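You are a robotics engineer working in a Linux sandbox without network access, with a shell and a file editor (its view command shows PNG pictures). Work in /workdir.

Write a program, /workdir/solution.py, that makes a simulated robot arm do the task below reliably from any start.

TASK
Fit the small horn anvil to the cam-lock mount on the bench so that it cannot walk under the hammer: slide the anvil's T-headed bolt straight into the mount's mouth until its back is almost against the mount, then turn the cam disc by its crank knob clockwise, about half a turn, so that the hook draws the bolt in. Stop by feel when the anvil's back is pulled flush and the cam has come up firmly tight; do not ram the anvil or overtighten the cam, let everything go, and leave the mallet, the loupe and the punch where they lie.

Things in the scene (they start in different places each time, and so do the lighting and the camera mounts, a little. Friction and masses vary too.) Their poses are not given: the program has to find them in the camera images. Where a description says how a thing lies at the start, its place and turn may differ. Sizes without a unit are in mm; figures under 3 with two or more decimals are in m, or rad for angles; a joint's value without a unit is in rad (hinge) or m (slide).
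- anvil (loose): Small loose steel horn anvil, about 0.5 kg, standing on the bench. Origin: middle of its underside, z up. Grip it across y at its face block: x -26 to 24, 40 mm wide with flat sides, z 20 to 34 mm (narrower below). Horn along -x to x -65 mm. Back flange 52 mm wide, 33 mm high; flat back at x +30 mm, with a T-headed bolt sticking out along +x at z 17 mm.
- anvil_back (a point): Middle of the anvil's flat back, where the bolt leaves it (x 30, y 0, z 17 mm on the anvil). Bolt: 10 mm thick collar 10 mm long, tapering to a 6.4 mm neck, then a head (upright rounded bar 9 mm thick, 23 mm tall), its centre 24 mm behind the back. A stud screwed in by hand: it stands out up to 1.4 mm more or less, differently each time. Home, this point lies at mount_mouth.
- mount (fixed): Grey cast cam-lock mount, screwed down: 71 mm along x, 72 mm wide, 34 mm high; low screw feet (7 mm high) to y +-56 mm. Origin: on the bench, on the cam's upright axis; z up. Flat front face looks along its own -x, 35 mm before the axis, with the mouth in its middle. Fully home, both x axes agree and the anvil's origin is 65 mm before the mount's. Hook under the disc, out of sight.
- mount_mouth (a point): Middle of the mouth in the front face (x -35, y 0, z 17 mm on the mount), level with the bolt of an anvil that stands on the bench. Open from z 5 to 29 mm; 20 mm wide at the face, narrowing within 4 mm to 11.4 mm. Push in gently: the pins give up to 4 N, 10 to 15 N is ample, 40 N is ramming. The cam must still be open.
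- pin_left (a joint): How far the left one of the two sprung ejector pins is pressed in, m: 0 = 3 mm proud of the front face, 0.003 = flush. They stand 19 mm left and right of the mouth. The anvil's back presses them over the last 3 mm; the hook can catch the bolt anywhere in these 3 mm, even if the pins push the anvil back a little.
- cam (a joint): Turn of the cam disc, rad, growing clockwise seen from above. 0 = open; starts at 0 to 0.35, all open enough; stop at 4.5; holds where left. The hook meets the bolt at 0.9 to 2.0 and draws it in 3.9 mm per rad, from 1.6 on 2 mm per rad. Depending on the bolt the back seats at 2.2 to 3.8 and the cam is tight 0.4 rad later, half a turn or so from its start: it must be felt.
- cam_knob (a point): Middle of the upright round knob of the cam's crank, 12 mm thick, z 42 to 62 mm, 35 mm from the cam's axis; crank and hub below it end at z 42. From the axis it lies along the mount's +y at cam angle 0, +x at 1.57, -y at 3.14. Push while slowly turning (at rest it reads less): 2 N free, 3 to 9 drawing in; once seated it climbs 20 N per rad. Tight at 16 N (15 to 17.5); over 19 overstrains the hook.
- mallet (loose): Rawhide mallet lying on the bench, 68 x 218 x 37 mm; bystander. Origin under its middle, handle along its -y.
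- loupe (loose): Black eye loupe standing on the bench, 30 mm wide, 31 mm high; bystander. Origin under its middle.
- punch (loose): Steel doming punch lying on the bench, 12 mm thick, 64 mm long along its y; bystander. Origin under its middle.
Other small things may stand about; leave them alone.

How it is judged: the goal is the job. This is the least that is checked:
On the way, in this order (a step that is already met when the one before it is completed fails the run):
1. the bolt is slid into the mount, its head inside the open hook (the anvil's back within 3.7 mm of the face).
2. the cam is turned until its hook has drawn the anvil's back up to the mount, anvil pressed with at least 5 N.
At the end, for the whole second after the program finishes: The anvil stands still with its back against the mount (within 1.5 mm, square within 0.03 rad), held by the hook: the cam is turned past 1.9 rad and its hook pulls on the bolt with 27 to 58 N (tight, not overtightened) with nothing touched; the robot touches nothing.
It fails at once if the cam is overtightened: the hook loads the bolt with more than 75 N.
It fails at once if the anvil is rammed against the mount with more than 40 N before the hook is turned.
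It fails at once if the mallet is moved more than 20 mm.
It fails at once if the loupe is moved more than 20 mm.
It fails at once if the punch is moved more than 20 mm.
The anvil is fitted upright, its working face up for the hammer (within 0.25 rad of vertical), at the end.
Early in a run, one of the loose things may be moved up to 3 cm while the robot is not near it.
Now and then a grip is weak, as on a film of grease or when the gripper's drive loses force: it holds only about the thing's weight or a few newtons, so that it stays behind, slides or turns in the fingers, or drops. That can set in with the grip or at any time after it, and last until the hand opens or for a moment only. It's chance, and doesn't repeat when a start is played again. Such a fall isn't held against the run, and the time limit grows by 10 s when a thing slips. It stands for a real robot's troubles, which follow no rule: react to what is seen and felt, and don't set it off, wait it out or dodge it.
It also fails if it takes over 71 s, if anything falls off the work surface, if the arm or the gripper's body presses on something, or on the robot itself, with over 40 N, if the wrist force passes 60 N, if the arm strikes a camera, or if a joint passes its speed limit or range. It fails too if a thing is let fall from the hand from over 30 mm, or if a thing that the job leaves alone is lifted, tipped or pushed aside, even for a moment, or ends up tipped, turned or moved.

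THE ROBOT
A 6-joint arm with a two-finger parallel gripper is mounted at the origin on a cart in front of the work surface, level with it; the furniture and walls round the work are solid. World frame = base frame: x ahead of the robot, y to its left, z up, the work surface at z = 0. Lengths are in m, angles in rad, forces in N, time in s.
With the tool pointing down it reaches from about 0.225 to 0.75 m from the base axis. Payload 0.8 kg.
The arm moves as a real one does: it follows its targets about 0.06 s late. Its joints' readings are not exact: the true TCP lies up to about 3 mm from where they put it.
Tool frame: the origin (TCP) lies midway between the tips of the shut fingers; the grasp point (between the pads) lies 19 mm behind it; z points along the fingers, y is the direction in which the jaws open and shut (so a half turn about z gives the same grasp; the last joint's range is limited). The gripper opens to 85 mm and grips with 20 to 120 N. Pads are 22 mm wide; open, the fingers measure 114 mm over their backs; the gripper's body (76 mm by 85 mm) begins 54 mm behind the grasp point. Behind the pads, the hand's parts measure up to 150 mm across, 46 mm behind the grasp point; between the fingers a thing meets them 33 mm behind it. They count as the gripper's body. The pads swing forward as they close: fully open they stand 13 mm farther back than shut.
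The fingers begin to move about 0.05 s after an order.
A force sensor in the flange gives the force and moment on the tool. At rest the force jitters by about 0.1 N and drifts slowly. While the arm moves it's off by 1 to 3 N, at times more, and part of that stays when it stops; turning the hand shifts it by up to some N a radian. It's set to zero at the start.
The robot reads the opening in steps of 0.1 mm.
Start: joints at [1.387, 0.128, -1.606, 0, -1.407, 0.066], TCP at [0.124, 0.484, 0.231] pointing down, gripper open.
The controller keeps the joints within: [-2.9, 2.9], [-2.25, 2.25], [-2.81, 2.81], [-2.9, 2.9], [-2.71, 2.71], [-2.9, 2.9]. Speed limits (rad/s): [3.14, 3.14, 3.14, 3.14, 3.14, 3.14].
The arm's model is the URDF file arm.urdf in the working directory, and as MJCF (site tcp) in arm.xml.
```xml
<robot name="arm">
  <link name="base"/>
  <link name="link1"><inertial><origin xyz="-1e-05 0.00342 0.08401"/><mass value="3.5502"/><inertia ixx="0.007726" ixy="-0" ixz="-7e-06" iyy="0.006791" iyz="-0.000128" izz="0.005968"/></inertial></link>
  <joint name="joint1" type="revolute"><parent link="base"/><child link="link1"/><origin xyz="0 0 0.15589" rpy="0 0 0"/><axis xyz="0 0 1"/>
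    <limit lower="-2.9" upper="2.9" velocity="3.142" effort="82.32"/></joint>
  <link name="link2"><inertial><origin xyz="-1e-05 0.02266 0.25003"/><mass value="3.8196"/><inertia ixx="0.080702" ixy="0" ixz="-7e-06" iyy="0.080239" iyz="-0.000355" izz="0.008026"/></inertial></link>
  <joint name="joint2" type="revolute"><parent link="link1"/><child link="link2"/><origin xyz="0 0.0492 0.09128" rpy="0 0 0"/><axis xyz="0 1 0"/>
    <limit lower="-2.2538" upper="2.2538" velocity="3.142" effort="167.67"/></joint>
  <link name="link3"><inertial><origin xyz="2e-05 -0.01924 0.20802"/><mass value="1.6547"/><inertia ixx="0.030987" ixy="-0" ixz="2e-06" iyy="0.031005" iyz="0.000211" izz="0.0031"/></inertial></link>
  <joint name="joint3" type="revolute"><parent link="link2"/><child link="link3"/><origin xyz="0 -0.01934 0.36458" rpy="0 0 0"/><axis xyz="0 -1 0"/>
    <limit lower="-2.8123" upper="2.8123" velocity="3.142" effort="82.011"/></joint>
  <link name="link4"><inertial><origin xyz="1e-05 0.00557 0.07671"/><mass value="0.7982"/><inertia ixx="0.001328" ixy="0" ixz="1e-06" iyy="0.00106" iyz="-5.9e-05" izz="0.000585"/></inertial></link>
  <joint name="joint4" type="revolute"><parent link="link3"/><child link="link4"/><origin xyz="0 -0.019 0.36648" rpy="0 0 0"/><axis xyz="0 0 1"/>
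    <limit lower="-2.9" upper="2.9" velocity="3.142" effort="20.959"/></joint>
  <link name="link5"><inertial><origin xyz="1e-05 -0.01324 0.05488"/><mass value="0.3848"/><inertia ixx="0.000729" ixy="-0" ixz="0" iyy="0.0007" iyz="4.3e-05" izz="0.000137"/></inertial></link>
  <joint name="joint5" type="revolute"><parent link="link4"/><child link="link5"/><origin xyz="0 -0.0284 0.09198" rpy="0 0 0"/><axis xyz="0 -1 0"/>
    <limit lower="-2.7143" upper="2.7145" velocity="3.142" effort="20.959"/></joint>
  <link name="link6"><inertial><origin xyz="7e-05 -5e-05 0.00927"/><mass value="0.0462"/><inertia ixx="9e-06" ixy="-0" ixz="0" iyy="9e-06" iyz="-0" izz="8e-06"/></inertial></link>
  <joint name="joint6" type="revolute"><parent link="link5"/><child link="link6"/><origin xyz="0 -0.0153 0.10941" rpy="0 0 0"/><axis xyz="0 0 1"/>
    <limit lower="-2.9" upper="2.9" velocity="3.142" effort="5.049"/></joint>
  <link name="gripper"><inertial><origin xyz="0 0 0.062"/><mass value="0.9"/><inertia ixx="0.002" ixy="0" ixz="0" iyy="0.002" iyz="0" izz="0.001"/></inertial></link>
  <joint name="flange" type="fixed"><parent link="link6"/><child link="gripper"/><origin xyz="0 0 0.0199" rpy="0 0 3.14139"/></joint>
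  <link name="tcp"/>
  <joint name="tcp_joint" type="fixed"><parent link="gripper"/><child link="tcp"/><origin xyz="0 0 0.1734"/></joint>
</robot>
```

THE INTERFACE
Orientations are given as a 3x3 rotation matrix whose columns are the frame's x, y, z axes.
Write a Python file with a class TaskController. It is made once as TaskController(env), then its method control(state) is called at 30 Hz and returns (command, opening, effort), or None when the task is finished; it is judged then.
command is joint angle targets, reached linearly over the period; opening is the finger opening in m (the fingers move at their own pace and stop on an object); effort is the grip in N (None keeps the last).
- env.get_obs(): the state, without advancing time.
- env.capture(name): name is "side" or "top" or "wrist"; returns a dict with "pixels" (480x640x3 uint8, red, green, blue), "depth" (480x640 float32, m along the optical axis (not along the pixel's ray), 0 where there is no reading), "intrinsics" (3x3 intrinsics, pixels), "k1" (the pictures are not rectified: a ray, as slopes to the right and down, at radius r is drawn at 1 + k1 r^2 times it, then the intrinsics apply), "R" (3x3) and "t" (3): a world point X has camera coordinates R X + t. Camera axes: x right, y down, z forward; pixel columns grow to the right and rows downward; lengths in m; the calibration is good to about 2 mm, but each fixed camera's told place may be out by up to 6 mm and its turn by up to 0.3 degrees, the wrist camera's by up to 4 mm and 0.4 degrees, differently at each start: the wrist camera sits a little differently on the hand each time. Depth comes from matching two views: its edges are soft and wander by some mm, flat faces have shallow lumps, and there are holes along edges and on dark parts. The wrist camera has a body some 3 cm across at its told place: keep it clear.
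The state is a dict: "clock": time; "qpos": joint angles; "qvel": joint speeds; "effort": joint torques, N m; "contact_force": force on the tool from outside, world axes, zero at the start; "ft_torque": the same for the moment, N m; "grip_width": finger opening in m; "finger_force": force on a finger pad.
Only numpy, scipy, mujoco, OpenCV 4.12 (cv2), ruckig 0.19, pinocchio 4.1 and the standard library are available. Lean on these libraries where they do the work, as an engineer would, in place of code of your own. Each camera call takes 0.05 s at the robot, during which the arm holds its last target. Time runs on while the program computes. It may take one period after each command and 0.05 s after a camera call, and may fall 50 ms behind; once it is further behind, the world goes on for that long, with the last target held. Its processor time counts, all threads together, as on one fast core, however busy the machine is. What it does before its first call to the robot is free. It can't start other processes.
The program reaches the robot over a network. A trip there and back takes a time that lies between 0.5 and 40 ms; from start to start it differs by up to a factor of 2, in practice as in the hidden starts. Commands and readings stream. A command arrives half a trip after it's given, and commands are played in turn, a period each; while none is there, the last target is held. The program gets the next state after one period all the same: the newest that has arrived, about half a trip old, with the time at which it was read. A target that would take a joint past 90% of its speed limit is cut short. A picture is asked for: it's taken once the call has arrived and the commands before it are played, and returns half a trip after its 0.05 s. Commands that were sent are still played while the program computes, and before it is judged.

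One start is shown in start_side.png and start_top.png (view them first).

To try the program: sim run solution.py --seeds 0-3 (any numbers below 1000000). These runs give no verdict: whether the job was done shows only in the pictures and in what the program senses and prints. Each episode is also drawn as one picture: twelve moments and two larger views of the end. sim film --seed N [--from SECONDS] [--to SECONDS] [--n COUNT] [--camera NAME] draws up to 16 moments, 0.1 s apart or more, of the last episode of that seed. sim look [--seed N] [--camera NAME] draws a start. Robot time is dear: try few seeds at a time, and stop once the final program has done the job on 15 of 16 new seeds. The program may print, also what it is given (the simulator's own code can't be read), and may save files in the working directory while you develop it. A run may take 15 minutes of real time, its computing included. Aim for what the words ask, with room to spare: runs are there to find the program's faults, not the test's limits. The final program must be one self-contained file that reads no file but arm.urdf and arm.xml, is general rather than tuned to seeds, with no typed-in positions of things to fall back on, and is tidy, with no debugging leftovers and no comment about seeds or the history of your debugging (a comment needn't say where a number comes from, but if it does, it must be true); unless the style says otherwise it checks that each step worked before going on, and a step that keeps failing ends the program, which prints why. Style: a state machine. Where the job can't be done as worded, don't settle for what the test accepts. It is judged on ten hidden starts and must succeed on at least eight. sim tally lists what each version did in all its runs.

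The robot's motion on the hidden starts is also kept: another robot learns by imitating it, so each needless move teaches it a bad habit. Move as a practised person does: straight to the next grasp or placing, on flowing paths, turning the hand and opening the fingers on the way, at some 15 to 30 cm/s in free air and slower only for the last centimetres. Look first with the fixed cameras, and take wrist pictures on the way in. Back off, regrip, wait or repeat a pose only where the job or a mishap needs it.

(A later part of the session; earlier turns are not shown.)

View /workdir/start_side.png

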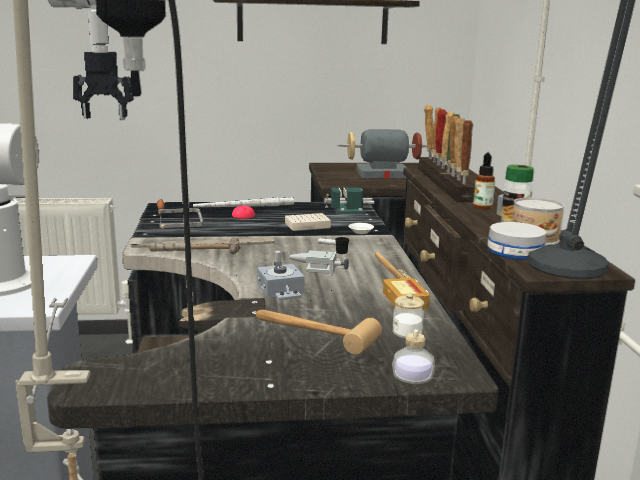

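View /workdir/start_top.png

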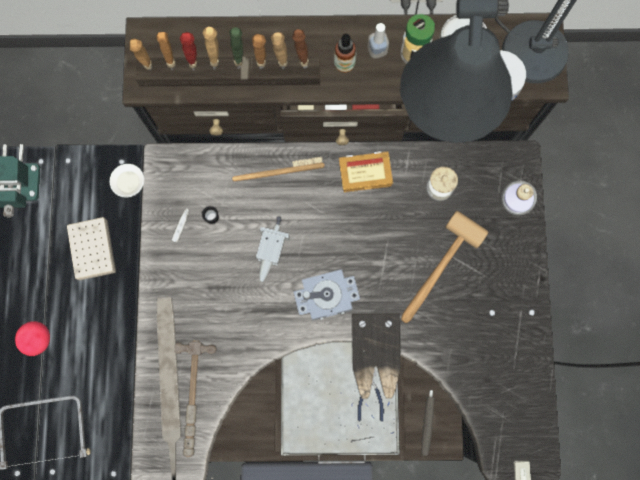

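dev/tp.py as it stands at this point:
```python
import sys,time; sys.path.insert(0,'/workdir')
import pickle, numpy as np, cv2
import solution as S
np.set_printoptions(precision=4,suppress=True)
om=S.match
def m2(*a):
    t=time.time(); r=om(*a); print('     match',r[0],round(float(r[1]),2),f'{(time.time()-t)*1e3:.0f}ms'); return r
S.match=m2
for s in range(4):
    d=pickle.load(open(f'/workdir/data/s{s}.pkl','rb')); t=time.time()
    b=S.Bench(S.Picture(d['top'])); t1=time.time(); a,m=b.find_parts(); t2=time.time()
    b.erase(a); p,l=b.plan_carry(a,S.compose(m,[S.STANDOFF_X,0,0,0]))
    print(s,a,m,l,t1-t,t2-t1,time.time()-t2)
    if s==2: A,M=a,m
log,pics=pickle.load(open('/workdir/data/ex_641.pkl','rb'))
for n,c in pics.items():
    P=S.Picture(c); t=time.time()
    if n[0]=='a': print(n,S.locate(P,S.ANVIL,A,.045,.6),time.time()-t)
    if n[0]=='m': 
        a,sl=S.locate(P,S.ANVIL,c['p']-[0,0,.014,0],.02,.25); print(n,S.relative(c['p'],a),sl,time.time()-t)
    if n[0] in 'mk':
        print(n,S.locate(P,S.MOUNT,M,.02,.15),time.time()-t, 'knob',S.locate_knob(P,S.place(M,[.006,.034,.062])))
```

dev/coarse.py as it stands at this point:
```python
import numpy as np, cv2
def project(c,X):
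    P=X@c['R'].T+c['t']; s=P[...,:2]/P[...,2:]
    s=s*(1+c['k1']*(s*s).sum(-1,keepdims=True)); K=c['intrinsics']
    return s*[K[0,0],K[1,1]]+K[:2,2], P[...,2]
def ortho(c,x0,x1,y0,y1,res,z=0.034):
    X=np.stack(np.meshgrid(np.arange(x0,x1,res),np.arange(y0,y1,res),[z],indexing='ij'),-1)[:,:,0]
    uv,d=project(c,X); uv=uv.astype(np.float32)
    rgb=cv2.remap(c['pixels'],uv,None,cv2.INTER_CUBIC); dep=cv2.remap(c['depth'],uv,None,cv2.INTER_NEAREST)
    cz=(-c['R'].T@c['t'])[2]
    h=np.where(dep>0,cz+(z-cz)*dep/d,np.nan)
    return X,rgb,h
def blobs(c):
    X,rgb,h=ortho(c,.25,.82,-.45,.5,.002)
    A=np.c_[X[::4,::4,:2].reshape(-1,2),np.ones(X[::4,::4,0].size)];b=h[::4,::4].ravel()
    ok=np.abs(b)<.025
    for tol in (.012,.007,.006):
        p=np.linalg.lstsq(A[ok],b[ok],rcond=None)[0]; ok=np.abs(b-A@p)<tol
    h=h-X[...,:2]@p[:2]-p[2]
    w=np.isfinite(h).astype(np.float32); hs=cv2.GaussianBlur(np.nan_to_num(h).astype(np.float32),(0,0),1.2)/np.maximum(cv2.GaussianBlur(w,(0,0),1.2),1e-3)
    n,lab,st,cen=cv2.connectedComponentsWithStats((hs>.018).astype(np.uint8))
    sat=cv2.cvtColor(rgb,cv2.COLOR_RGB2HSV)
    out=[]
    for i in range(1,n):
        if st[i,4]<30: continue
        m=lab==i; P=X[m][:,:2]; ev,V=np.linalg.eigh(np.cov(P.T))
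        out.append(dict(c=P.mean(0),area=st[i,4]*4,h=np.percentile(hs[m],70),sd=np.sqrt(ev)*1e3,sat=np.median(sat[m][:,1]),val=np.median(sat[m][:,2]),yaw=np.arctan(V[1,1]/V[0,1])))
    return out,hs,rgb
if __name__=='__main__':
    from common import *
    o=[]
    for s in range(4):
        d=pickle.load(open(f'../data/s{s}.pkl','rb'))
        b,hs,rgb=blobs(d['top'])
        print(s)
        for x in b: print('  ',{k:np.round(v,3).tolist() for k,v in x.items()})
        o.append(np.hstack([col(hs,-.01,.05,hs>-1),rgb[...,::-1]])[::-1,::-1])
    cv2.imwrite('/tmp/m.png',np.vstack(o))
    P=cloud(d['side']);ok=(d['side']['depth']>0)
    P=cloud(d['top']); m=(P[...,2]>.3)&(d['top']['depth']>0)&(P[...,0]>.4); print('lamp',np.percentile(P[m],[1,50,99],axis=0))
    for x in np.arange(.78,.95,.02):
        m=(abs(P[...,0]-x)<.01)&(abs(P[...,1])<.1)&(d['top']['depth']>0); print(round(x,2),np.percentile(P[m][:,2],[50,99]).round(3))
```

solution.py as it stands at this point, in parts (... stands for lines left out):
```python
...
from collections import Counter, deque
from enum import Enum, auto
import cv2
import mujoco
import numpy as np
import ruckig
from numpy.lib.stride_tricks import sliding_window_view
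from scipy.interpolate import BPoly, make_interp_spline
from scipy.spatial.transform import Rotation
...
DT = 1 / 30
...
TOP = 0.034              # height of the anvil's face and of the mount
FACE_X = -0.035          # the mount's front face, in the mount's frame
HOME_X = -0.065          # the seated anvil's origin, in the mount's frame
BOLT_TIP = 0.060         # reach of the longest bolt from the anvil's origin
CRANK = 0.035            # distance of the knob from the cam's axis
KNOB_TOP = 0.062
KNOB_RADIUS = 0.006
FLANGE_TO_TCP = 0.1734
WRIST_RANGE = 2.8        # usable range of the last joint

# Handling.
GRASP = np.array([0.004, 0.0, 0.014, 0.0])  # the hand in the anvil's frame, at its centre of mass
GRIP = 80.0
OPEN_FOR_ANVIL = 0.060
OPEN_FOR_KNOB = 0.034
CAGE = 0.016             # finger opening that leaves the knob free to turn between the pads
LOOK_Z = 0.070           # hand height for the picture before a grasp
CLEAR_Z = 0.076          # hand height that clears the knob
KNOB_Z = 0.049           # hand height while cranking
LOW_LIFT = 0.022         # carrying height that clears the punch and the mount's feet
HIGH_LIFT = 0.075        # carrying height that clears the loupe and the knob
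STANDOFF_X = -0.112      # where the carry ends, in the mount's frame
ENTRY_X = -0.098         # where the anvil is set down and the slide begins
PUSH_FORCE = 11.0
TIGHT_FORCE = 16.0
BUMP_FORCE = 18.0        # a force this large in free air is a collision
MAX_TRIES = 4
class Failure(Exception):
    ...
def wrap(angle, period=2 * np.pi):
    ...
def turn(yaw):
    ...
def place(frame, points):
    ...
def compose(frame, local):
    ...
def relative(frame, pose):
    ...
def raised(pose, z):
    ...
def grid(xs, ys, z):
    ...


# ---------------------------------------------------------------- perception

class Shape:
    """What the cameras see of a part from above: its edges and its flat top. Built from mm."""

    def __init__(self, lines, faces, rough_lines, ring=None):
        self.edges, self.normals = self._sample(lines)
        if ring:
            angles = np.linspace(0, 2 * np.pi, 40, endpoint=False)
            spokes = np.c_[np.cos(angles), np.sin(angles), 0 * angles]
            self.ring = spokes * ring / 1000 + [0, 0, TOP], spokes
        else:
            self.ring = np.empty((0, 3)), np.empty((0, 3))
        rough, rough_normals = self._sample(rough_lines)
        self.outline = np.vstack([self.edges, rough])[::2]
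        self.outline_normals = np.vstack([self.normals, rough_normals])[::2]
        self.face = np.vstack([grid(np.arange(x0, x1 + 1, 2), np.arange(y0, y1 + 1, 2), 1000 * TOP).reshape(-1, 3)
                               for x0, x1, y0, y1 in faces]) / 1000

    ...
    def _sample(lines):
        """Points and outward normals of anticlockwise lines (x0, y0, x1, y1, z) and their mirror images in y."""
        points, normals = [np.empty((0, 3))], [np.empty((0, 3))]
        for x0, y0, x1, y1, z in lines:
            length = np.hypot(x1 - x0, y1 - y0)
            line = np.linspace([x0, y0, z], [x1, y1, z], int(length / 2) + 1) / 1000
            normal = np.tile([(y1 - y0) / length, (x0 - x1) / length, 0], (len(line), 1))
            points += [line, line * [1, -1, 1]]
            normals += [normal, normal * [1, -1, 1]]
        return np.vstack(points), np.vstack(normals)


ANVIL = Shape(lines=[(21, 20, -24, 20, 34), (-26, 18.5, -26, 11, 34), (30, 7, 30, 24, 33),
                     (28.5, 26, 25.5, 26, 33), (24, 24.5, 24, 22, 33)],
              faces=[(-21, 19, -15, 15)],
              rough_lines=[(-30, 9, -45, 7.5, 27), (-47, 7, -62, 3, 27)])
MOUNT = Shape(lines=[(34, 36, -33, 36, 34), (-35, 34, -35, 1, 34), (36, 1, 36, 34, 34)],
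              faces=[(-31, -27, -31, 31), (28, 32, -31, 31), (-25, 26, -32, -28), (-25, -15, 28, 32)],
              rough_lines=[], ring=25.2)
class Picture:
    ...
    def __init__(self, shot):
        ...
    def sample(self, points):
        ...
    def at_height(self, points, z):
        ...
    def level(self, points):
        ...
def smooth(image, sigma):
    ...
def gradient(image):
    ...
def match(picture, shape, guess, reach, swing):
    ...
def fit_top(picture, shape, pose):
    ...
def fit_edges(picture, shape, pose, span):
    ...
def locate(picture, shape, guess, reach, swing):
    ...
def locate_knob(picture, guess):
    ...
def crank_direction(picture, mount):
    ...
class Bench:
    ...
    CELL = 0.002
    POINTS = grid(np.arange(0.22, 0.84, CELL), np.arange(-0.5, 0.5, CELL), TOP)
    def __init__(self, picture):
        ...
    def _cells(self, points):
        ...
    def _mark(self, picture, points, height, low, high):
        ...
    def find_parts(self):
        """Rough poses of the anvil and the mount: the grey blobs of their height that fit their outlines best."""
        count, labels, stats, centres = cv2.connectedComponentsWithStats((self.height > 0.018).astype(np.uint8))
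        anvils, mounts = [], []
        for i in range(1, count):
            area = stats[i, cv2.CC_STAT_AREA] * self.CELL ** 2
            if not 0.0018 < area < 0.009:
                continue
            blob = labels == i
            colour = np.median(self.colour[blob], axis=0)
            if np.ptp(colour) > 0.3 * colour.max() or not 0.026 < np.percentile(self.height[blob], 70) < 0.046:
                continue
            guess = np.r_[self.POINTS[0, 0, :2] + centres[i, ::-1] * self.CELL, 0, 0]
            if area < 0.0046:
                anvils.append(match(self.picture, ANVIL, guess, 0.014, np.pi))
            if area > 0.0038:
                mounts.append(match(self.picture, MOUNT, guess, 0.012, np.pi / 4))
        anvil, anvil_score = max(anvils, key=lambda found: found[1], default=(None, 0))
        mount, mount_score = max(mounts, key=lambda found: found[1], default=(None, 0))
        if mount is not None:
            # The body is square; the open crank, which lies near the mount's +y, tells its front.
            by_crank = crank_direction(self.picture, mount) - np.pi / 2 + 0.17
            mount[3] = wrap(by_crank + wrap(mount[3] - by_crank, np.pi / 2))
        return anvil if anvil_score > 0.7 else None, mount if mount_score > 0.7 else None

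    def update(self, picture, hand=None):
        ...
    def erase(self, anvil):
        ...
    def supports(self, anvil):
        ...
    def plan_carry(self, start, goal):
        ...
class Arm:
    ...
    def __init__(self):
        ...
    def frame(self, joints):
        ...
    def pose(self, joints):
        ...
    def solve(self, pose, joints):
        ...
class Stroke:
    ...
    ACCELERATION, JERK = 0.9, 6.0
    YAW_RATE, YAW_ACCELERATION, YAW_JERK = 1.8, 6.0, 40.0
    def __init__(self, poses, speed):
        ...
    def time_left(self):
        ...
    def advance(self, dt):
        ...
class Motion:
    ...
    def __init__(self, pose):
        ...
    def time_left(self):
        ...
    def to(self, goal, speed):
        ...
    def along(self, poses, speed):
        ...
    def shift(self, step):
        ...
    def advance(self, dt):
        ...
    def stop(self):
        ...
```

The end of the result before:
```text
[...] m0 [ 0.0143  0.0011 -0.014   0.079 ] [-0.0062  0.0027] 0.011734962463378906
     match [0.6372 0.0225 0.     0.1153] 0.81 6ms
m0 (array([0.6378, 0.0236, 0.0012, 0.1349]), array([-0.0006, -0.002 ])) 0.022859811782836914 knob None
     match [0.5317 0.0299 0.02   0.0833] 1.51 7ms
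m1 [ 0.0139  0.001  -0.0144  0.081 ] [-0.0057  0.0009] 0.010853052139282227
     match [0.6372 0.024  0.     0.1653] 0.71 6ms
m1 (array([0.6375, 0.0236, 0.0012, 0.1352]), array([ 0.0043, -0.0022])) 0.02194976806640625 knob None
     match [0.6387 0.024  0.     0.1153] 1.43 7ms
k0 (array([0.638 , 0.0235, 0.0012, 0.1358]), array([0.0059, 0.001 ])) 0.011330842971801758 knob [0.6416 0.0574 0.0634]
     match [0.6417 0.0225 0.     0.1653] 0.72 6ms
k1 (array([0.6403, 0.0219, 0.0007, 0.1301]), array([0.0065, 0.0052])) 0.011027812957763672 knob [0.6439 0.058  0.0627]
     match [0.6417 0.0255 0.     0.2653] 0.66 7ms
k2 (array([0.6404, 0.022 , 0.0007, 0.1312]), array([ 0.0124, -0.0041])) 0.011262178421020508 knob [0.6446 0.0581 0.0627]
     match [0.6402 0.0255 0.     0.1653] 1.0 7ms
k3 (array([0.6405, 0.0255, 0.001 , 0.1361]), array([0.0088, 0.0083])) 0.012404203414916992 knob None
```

```bash
cd /workdir; python - <<'E'
s=open('solution.py').read()
s=s.replace('''    def __init__(self, lines, faces, rough_lines, ring=None):
        self.edges, self.normals = self._sample(lines)
        if ring:
            angles = np.linspace(0, 2 * np.pi, 40, endpoint=False)
            spokes = np.c_[np.cos(angles), np.sin(angles), 0 * angles]
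            self.ring = spokes * ring / 1000 + [0, 0, TOP], spokes
        else:
            self.ring = np.empty((0, 3)), np.empty((0, 3))
        rough, rough_normals''','''    def __init__(self, lines, faces, rough_lines):
        """Lines are sharp edges; rough lines only help to recognise the part; faces are (x0, x1, y0, y1)."""
        self.edges, self.normals = self._sample(lines)
        rough, rough_normals''')
s=s.replace('''              rough_lines=[], ring=25.2)''','''              rough_lines=[(25, 1, 25, 5, 34), (20, 15.5, 15.5, 20, 34), (-15.5, 20, -20, 15.5, 34),
                           (-25, 5, -25, 1, 34)])''')
s=s.replace("points, normals = [np.empty((0, 3))], [np.empty((0, 3))]","points, normals = [], []")
s=s.replace("GRASP = np.array([0.004,","GRASP = np.array([0.002,")
s=s.replace("LOOK_Z = 0.070 ","LOOK_Z = 0.085 ")
s=s.replace('''(self.height > 0.018).astype''','''(self.height > 0.02).astype''')
s=s.replace('''            if not 0.0018 < area < 0.009:''','''            if not 0.0015 < area < 0.010:''')
s=s.replace('''            if area < 0.0046:
                anvils.append(match(self.picture, ANVIL, guess, 0.014, np.pi))
            if area > 0.0038:
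                mounts.append(match(self.picture, MOUNT, guess, 0.012, np.pi / 4))
''','''            if area < 0.0046:
                anvils.append(match(self.picture, ANVIL, guess, 0.018, np.pi))
            if area > 0.0036:
                mounts.append(match(self.picture, MOUNT, guess, 0.018, np.pi / 4))
''')
s=s.replace("return anvil if anvil_score > 0.7 else None, mount if mount_score > 0.7 else None","return anvil if anvil_score > 0.9 else None, mount if mount_score > 0.6 else None")
s+='''
# ---------------------------------------------------------------- the job

class State(Enum):
    SURVEY = auto()       # find the anvil and the mount with the top camera
    APPROACH = auto()     # go to the anvil, measuring it with the wrist camera on the way
    GRASP = auto()        # close the fingers on its face block
    CARRY = auto()        # take it to the front of the mount
    LINE_UP = auto()      # aim the bolt at the mouth and lower the anvil onto the bench
    INSERT = auto()       # slide it in until its back meets the mount
    RELEASE = auto()      # let go and see that it is home
    TAKE_KNOB = auto()    # put the fingers round the crank's knob
    TIGHTEN = auto()      # crank until the cam feels tight
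    LEAVE = auto()        # let go and lift the hand clear
    PUT_DOWN = auto()     # mishap: stand a badly held anvil on the bench
    REGRIP = auto()       # mishap: open the hand and find the anvil again
    OPEN_CAM = auto()     # mishap: the hook did not draw the bolt, so turn the cam back
    DONE = auto()


class TaskController:
    """State machine. Each state is a generator that yields once per period and returns the next state."""

    def __init__(self, env):
        self.env = env
        self.arm = Arm()
        self.tries = Counter()
        self.wrenches = deque(maxlen=12)
        self.opening = OPEN_FOR_ANVIL
        self.pace = 1.0
        self.obs = self.joints = self.motion = None
        self.camera = None                # the wrist camera's told rotation and place in the hand
        self.bench = None
        self.anvil = self.mount = None    # latest estimates
        self.picked_at = None             # where the anvil last stood
        self.hold = GRASP                 # the hand in the anvil's frame
        self.unloaded = None              # sensor reading with nothing in the hand
        self.hanging = None               # sensor reading with the anvil hanging in the hand
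        self.knob = self.knob_yaw = None  # the knob as last seen, and the hand's yaw at the time
        self.cam = self.cam_open = None   # the hand's angle round the cam: now, and when the cam was open
        self._enter(State.SURVEY)

    def control(self, obs):
        self.obs = obs
        self.wrenches.append(np.r_[obs["contact_force"], obs["ft_torque"]])
        if self.motion is None:
            self.joints = np.array(obs["qpos"])
            self.motion = Motion(self.arm.pose(self.joints))
        while self.state is not State.DONE:
            try:
                next(self.routine)
            except StopIteration as finished:
                self._enter(finished.value)
            except Failure as failure:
                print(f"FAILED in {self.state.name}: {failure}")
                self._enter(State.DONE)
            else:
                self.motion.advance(DT * self.pace)
                self.joints = self.arm.solve(self.motion.pose, self.joints)
                return self.joints, self.opening, GRIP
        return None

    def _enter(self, state):
        self.state = state
        self.routine = None if state is State.DONE else getattr(self, "_" + state.name.lower())()

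    def _retry(self, why, state):
        """Go to `state` after a mishap, unless this step keeps failing."""
        self.tries[self.state] += 1
        if self.tries[self.state] >= MAX_TRIES:
            raise Failure(f"{why} ({MAX_TRIES} tries)")
        print(f"{self.obs['clock']:.1f} s, {self.state.name}: {why}; going to {state.name}")
        return state

    # ---- senses

    def _hand(self):
        return self.arm.pose(self.obs["qpos"])

    def _wrench(self, samples):
        return np.mean(list(self.wrenches)[-samples:], axis=0)

    def _force(self, zero, height, yaw, samples=1):
        """Force on the hand since `zero`, in axes turned by `yaw`, for a contact `height` above the TCP.
        The level part comes from the moment, which drifts far less than the force reading does."""
        wrench = self._wrench(samples) - zero
        lever = FLANGE_TO_TCP - height
        return np.array([-wrench[4] / lever, wrench[3] / lever, wrench[2]]) @ turn(yaw)

    def _bumped(self):
        return np.linalg.norm(self.wrenches[-1][:3]) > BUMP_FORCE

    def _gripping(self):
        return 0.036 < self.obs["grip_width"] < 0.044 and self.obs["finger_force"] > GRIP / 4

    def _look(self):
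        """A wrist picture and the hand's pose when it was taken."""
        picture = Picture(self.env.capture("wrist"))
        rotation = picture.R.T @ self.camera[0]
        return picture, np.r_[picture.eye - rotation @ self.camera[1], np.arctan2(rotation[1, 0], rotation[0, 0])]

    def _held_anvil(self, hand):
        return compose(hand, relative(self.hold, np.zeros(4)))

    # ---- waiting on the motion

    def _move(self, time_left=0.0, stroke=None, abort=None):
        """Move on until only `time_left` of a stroke (or of all) remains. On a bump or when `abort` says so,
        brake and return False."""
        while (stroke or self.motion).time_left > time_left + 1e-9:
            if self._bumped():
                self.motion = Motion(self._hand())
                return False
            if abort and abort():
                yield from self._brake()
                return False
            yield
        return True

    def _brake(self):
        for self.pace in (0.85, 0.65, 0.45, 0.25, 0.1):
            yield
        self.motion.stop()
        self.pace = 1.0

    def _wait(self, done, timeout):
        deadline = self.obs["clock"] + timeout
        while not done() and self.obs["clock"] < deadline:
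            yield
        return done()

    def _open(self, opening):
        self.opening = opening
        if not (yield from self._wait(lambda: self.obs["grip_width"] > opening - 0.01, 1.5)):
            raise Failure("the fingers do not open")

    def _rise(self, z):
        """Start lifting the hand to z, and return when the rest of the way can overlap the next stroke."""
        if self.motion.goal[2] < z - 0.002:
            stroke = self.motion.to(raised(self.motion.goal, z), 0.2)
            while stroke.time_left > 0.3:
                yield

    # ---- the states

    def _survey(self):
        position, rotation = self.arm.frame(self.obs["qpos"])
        wrist = Picture(self.env.capture("wrist"))
        self.camera = wrist.R @ rotation, (wrist.eye - position) @ rotation
        self.bench = Bench(Picture(self.env.capture("top")))
        self.anvil, self.mount = self.bench.find_parts()
        if self.anvil is None or self.mount is None:
            yield
            return self._retry("the top camera does not show both the anvil and the mount", State.SURVEY)
        self.anvil[3] = wrap(self.anvil[3])
        if abs(self.anvil[3] - np.arctan2(self.anvil[1], self.anvil[0])) > WRIST_RANGE:
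            raise Failure("the anvil is turned too far for the wrist")
        self.bench.erase(self.anvil)
        self.motion.to(raised(compose(self.anvil, GRASP), LOOK_Z), 0.3)
        return State.APPROACH

    def _approach(self):
        """Entered with the hand on its way to a view of the anvil."""
        if not (yield from self._move(0.13)):
            return self._retry("bumped into something", State.REGRIP)
        picture, hand = self._look()
        anvil, slope = locate(picture, ANVIL, raised(self.anvil, 0), 0.045, 0.7)
        if anvil is None:
            anvil, slope = locate(picture, ANVIL, raised(self.anvil, 0), 0.09, np.pi)
        if anvil is None or np.linalg.norm(slope) > 0.25:
            yield from self._rise(self.motion.goal[2] + 0.05)
            return self._retry("no upright anvil in the wrist picture", State.APPROACH)
        self.anvil = self.picked_at = np.r_[anvil[:2], 0, wrap(anvil[3])]
        self.bench.update(picture, hand)
        grasp = compose(self.anvil, GRASP)
        off = relative(grasp, self.motion.goal)
        if abs(off[0]) > 0.012 or abs(off[1]) > 0.005 or abs(off[3]) > 0.12:
            yield from self._rise(TOP + 0.012)
            stroke = self.motion.to(raised(grasp, min(self.motion.goal[2], TOP + 0.03)), 0.2)
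            yield from self._move(0.3, stroke)
        self.motion.to(grasp, 0.15)
        if not (yield from self._move()):
            return self._retry("the fingers landed on something", State.REGRIP)
        return State.GRASP

    def _grasp(self):
        self.unloaded = self._wrench(4)
        self.hold = GRASP
        self.opening = 0.0
        yield
        self.bench.update(Picture(self.env.capture("top")))
        self.bench.erase(self.anvil)
        if not (yield from self._wait(self._gripping, 1.0)):
            return self._retry("no firm grip on the anvil", State.REGRIP)
        in_mount = relative(self.mount, self.anvil)
        if FACE_X - BOLT_TIP < in_mount[0] < FACE_X and abs(in_mount[1]) < 0.012:
            self.hanging = self.unloaded - [0, 0, 4, 0, 0, 0]
            return State.INSERT
        return State.CARRY

    def _carry(self):
        standoff = raised(compose(self.mount, [STANDOFF_X, 0, 0, 0]), 0)
        path, lift = self.bench.plan_carry(self.anvil, standoff)

        def lost():
            return not self._gripping()

        stroke = self.motion.to(self.motion.goal + [0, 0, lift, 0], 0.2)
        held = yield from self._move(0.2, stroke, lost)
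        if held:
            stroke = self.motion.along(np.array([compose(pose, GRASP) for pose in path]), 0.25)
            held = yield from self._move(0.25, stroke, lost)
        if held:
            self.motion.to(self.motion.goal - [0, 0, lift - LOW_LIFT, 0], 0.2)
            held = yield from self._move(0.1, abort=lost)
        if held:
            return State.LINE_UP
        self.anvil = self._held_anvil(self._hand())
        in_hand = self.obs["grip_width"] > 0.036
        return self._retry("the grip gave way", State.PUT_DOWN if in_hand else State.REGRIP)

    def _line_up(self):
        picture, hand = self._look()
        self.anvil = self._held_anvil(hand)
        anvil, slope = locate(picture, ANVIL, self.anvil, 0.02, 0.2)
        mount, _ = locate(picture, MOUNT, self.mount, 0.025, 0.2)
        if anvil is None:
            return self._retry("the anvil has shifted in the fingers", State.PUT_DOWN)
        if mount is None:
            yield from self._move()
            yield
            return self._retry("the mount is not in the wrist picture", State.LINE_UP)
        self.anvil, self.mount, self.hold = anvil, mount, relative(anvil, hand)
        if np.abs(slope).max() > 0.035 or self.hold[2] > GRASP[2] + 0.01:
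            return self._retry("the anvil has slipped in the fingers", State.PUT_DOWN)

        self.motion.to(compose(compose(mount, [ENTRY_X, 0, 0.002, 0]), self.hold), 0.1)
        self.hanging = self._wrench(8)
        if not (yield from self._move(0.05, abort=lambda: not self._gripping())):
            return self._retry("the grip gave way", State.PUT_DOWN)
        if not (yield from self._touch_down(0.008, 0.005)):
            return self._retry("the anvil did not meet the bench", State.PUT_DOWN)
        return State.INSERT

    def _touch_down(self, speed, depth):
        """Lower the hand by at most `depth` until the bench takes most of the anvil's weight."""
        for _ in range(int(depth / (speed * DT)) + 3):
            if self.wrenches[-1][2] - self.hanging[2] > 3.0:
                self.motion.shift([0, 0, self._hand()[2] - 0.0002 - self.motion.goal[2], 0])
                return True
            self.motion.shift([0, 0, -speed * DT, 0])
            yield
        return False

    def _insert(self):
        axes = turn(self.mount[3])
        speed = 0.0
        while True:
            self.anvil = self._held_anvil(self._hand())
            gap = HOME_X - relative(self.mount, self.anvil)[0]
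            force = self._force(self.hanging, 0, self.mount[3])
            if -force[0] > PUSH_FORCE:
                break
            # Loose fingers slide along the block until they push on its flange, hence the extra travel.
            if gap < -0.018 or self.obs["grip_width"] < 0.036:
                return self._retry("the anvil did not come along", State.REGRIP)
            speed = min(speed + 0.2 * DT, np.clip(4 * (gap - 0.002), 0.008, 0.03))
            sideways = 0.0006 * (force[1] - np.clip(force[1], -1.0, 1.0))
            upward = 0.0004 * np.clip(force[2] - 3.5, -2, 10)
            self.motion.shift(np.r_[axes @ [speed, sideways, upward] * DT, 0])
            yield
        overshoot = relative(self._hand(), self.motion.goal)[0]
        self.motion.stop()
        if gap > 0.003:
            back = STANDOFF_X - HOME_X + gap
            self.motion.to(self.motion.goal + np.r_[axes @ [back, 0, 0.001], 0], 0.05)
            while self.motion.time_left > 0.1:
                yield
            return self._retry(f"the bolt stuck {1000 * gap:.0f} mm short", State.PUT_DOWN)
        # Take the push off, so that neither the arm nor the pins kick when the fingers open.
        self.motion.to(self.motion.goal - np.r_[axes @ [overshoot + 0.0005, 0, 0], 0], 0.02)
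        while self.motion.time_left > 0:
            yield
        return State.RELEASE

    def _release(self):
        yield from self._open(OPEN_FOR_ANVIL)
        picture, hand = self._look()
        home = compose(self.mount, [HOME_X - 0.002, 0, 0, 0])
        anvil, _ = locate(picture, ANVIL, home, 0.03, 0.2)
        mount, _ = locate(picture, MOUNT, self.mount, 0.006, 0.04)
        knob = locate_knob(picture, place(self.mount, [0.006, CRANK, KNOB_TOP]))
        if anvil is None or mount is None or knob is None:
            yield
            return self._retry("the anvil, the mount or the knob is not in the wrist picture", State.RELEASE)
        self.anvil, self.mount = anvil, mount
        self.knob, self.knob_yaw = knob, hand[3]
        off = relative(mount, anvil) - [HOME_X, 0, 0, 0]
        if off[0] < -0.0036 or abs(off[1]) > 0.003 or abs(off[3]) > 0.08:
            return self._retry(f"the anvil stands {-1000 * off[0]:.1f} mm out", State.REGRIP)
        in_mount = relative(mount, np.r_[knob, 0])
        self.cam = self.cam_open = np.arctan2(in_mount[0], in_mount[1])
        return State.TAKE_KNOB

    def _crank_pose(self, cam, z=KNOB_Z):
        """The hand on the knob's circle, with its pads across the knob's way as far as the wrist allows."""
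        pose = compose(self.mount, [CRANK * np.sin(cam), CRANK * np.cos(cam), 0, np.pi / 2 - cam])
        return np.r_[pose[:2], z, max(pose[3], self.joints[0] - WRIST_RANGE)]

    def _take_knob(self):
        yield from self._rise(CLEAR_Z)
        self.opening = OPEN_FOR_KNOB
        self.motion.to(self._crank_pose(self.cam, CLEAR_Z), 0.2)
        if not (yield from self._move(0.13)):
            return self._retry("bumped into something", State.TAKE_KNOB)
        picture, hand = self._look()
        knob = locate_knob(picture, self.knob)
        if knob is None:
            yield
            return self._retry("the knob is not in the wrist picture", State.TAKE_KNOB)
        # Two views of the knob a quarter turn apart show where the camera really sits on the hand.
        before, now = turn(self.knob_yaw)[:2, :2], turn(hand[3])[:2, :2]
        if abs(wrap(hand[3] - self.knob_yaw)) > 0.8:
            camera_error = np.linalg.solve(before - now, (knob - self.knob)[:2])
            self.mount[:2] += before @ camera_error
            self.knob, self.knob_yaw = knob, hand[3]
        self.motion.to(self._crank_pose(self.cam), 0.1)
        if not (yield from self._move(0.1)):
            return self._retry("the fingers landed on the knob", State.TAKE_KNOB)
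        self.opening = CAGE
        yield from self._move()
        return State.TIGHTEN

    def _crank(self, rate):
        """Crank for one period at `rate`. Returns the knob's angle and the push on it, both as measured."""
        self.cam += rate * DT
        self.motion.shift(self._crank_pose(self.cam) - self.motion.goal)
        yield
        hand = relative(self.mount, self._hand())
        slack = (self.obs["grip_width"] / 2 - KNOB_RADIUS) / CRANK
        angle = self.cam + wrap(np.arctan2(hand[0], hand[1]) - self.cam) - np.sign(rate) * slack
        return angle, -self._force(self.unloaded, (KNOB_TOP - KNOB_Z) / 2, self.mount[3] - angle)[0]

    def _tighten(self):
        self.unloaded = self._wrench(6)
        rate, angle, push = 0.0, self.cam, 0.0
        while push < TIGHT_FORCE - 0.5:
            if angle > 4.4:
                return self._retry("the cam turned freely to its end", State.OPEN_CAM)
            rate = min(rate + 3.0 * DT, np.interp(push, [5, 9, 13], [1.2, 0.5, 0.2]))
            angle, push = yield from self._crank(rate)
        if angle < 2.3:
            return self._retry(f"the cam jammed at {angle:.2f} rad", State.OPEN_CAM)
        print(f"cam tight at {angle:.2f} rad")
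        return State.LEAVE

    def _leave(self):
        yield from self._open(OPEN_FOR_KNOB)
        self.motion.to(raised(self.motion.goal, CLEAR_Z + 0.02), 0.2)
        yield from self._move()
        print("done: the anvil is fitted")
        return State.DONE

    def _put_down(self):
        yield
        return State.REGRIP

    def _regrip(self):
        self.motion.stop()
        yield from self._open(OPEN_FOR_ANVIL)
        yield from self._rise(LOOK_Z)
        self.motion.to(raised(compose(self.anvil, GRASP), LOOK_Z), 0.2)
        return State.APPROACH

    def _open_cam(self):
        raise Failure("cam")
        yield
'''
open('solution.py','w').write(s)
E
cat > dev/wrap.txt <<'E'

# ---- dev logging
import pickle, time as _t
_Base = TaskController
class _Env:
    def __init__(s, env, o): s.env, s.o = env, o
    def capture(s, n):
        c = s.env.capture(n); s.o.shots.append((s.o.state.name, n, s.o.obs['clock'], c)); return c
class TaskController(_Base):
    def __init__(s, env):
        s.log=[]; s.shots=[]; s.id=_t.time_ns()%10**9; s.line=''; s.obs=None
        super().__init__(_Env(env, s))
    def _enter(s, st):
        if s.obs is not None:
            s.line+=f" {st.name}@{s.obs['clock']:.1f}"
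            if st.name=='TAKE_KNOB': print('  after release', (relative(s.mount,s.anvil)*[1e3,1e3,1e3,1]).round(3), 'cam', round(s.cam,3), 'hold', (s.hold*[1e3,1e3,1e3,1]).round(3))
        super()._enter(st)
    def control(s, o):
        t=_t.process_time(); r=super().control(o)
        s.log.append(dict(o, state=s.state.name, pose=s.motion.pose.copy(), cam=s.cam, cpu=_t.process_time()-t, mount=None if s.mount is None else s.mount.copy(), unl=s.unloaded, hang=s.hanging))
        if r is None:
            s.env.capture('wrist'); s.env.capture('top')
            f=f'/workdir/data/run_{s.id}.pkl'; pickle.dump((s.log,s.shots),open(f,'wb')); print(s.line); print(f)
        return r
E
cat > dev/run.sh <<'E'
#!/bin/bash
cd /workdir; cat solution.py dev/wrap.txt $2 > dev/logged.py; sim run dev/logged.py --seeds $1 | tee /tmp/out.txt
python - <<'P'
import re,os
seed=None
for l in open('/tmp/out.txt'):
    m=re.match(r'seed (\d+):',l)
    if m: seed=m[1]
    m=re.search(r'(/workdir/data/run_\d+.pkl)',l)
    if m: os.rename(m[1],f'/workdir/data/r{seed}.pkl')
P
E
chmod +x dev/run.sh
cat > dev/plan.py <<'E'
import sys,time; sys.path.insert(0,'/workdir')
import pickle, numpy as np, cv2, solution as S
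o=[]
for s in range(4):
    d=pickle.load(open(f'/workdir/data/s{s}.pkl','rb'))
    b=S.Bench(S.Picture(d['top'])); a,m=b.find_parts()
    b.erase(a); p,l=b.plan_carry(a,S.compose(m,[S.STANDOFF_X,0,0,0])); print(a,m,l)
    im=b.colour[...,::-1].astype(np.uint8).copy(); im[b.blocked]=(0,0,255); im[b.void]//=3
    r,c=b._cells(p); im[r,c]=(0,255,0); o.append(cv2.resize(im[::-1,::-1][:,60:400],None,fx=2,fy=2,interpolation=0))
cv2.imwrite('/tmp/m.png',np.vstack([np.hstack(o[:2]),np.hstack(o[2:])]))
E
python dev/plan.py; dev/run.sh 2
```

View /tmp/m.png

```text
[ 0.65553644  0.06221727  0.         -0.32221463] [ 0.5165058   0.07371945  0.         -0.20668373] 0.075
[0.51618917 0.15774262 0.         0.16110732] [ 0.60763268 -0.04462418  0.          0.16534698] 0.022
[0.55337231 0.17086154 0.         0.52359878] [0.64328281 0.02542344 0.         0.16534698] 0.022
[ 0.53451429  0.07990286  0.         -0.44304512] [ 0.6446273  -0.01800131  0.         -0.24802047] 0.022
seed 2: ran (18.9 s)
  peaks (forces smoothed over 0.04 s; joint_speed as a share of its limit): {'wrist_N': 16.45, 'joint_speed': 0.53}
  printed:
      after release [-6.6631e+01  4.6000e-01 -6.2800e-01 -4.0000e-03] cam 0.236 hold [ 2.2940e+00 -3.4300e-01  1.3173e+01  4.0000e-03]
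    cam tight at 4.24 rad
    done: the anvil is fitted
     APPROACH@0.0 GRASP@3.3 CARRY@3.5 LINE_UP@5.0 INSERT@6.0 RELEASE@8.3 TAKE_KNOB@8.4 TIGHTEN@10.6 LEAVE@16.7 DONE@17.5
    /workdir/data/run_711311093.pkl
seed 2 drawn, picture: /workdir/pics/film_7_2.png
1 run
```

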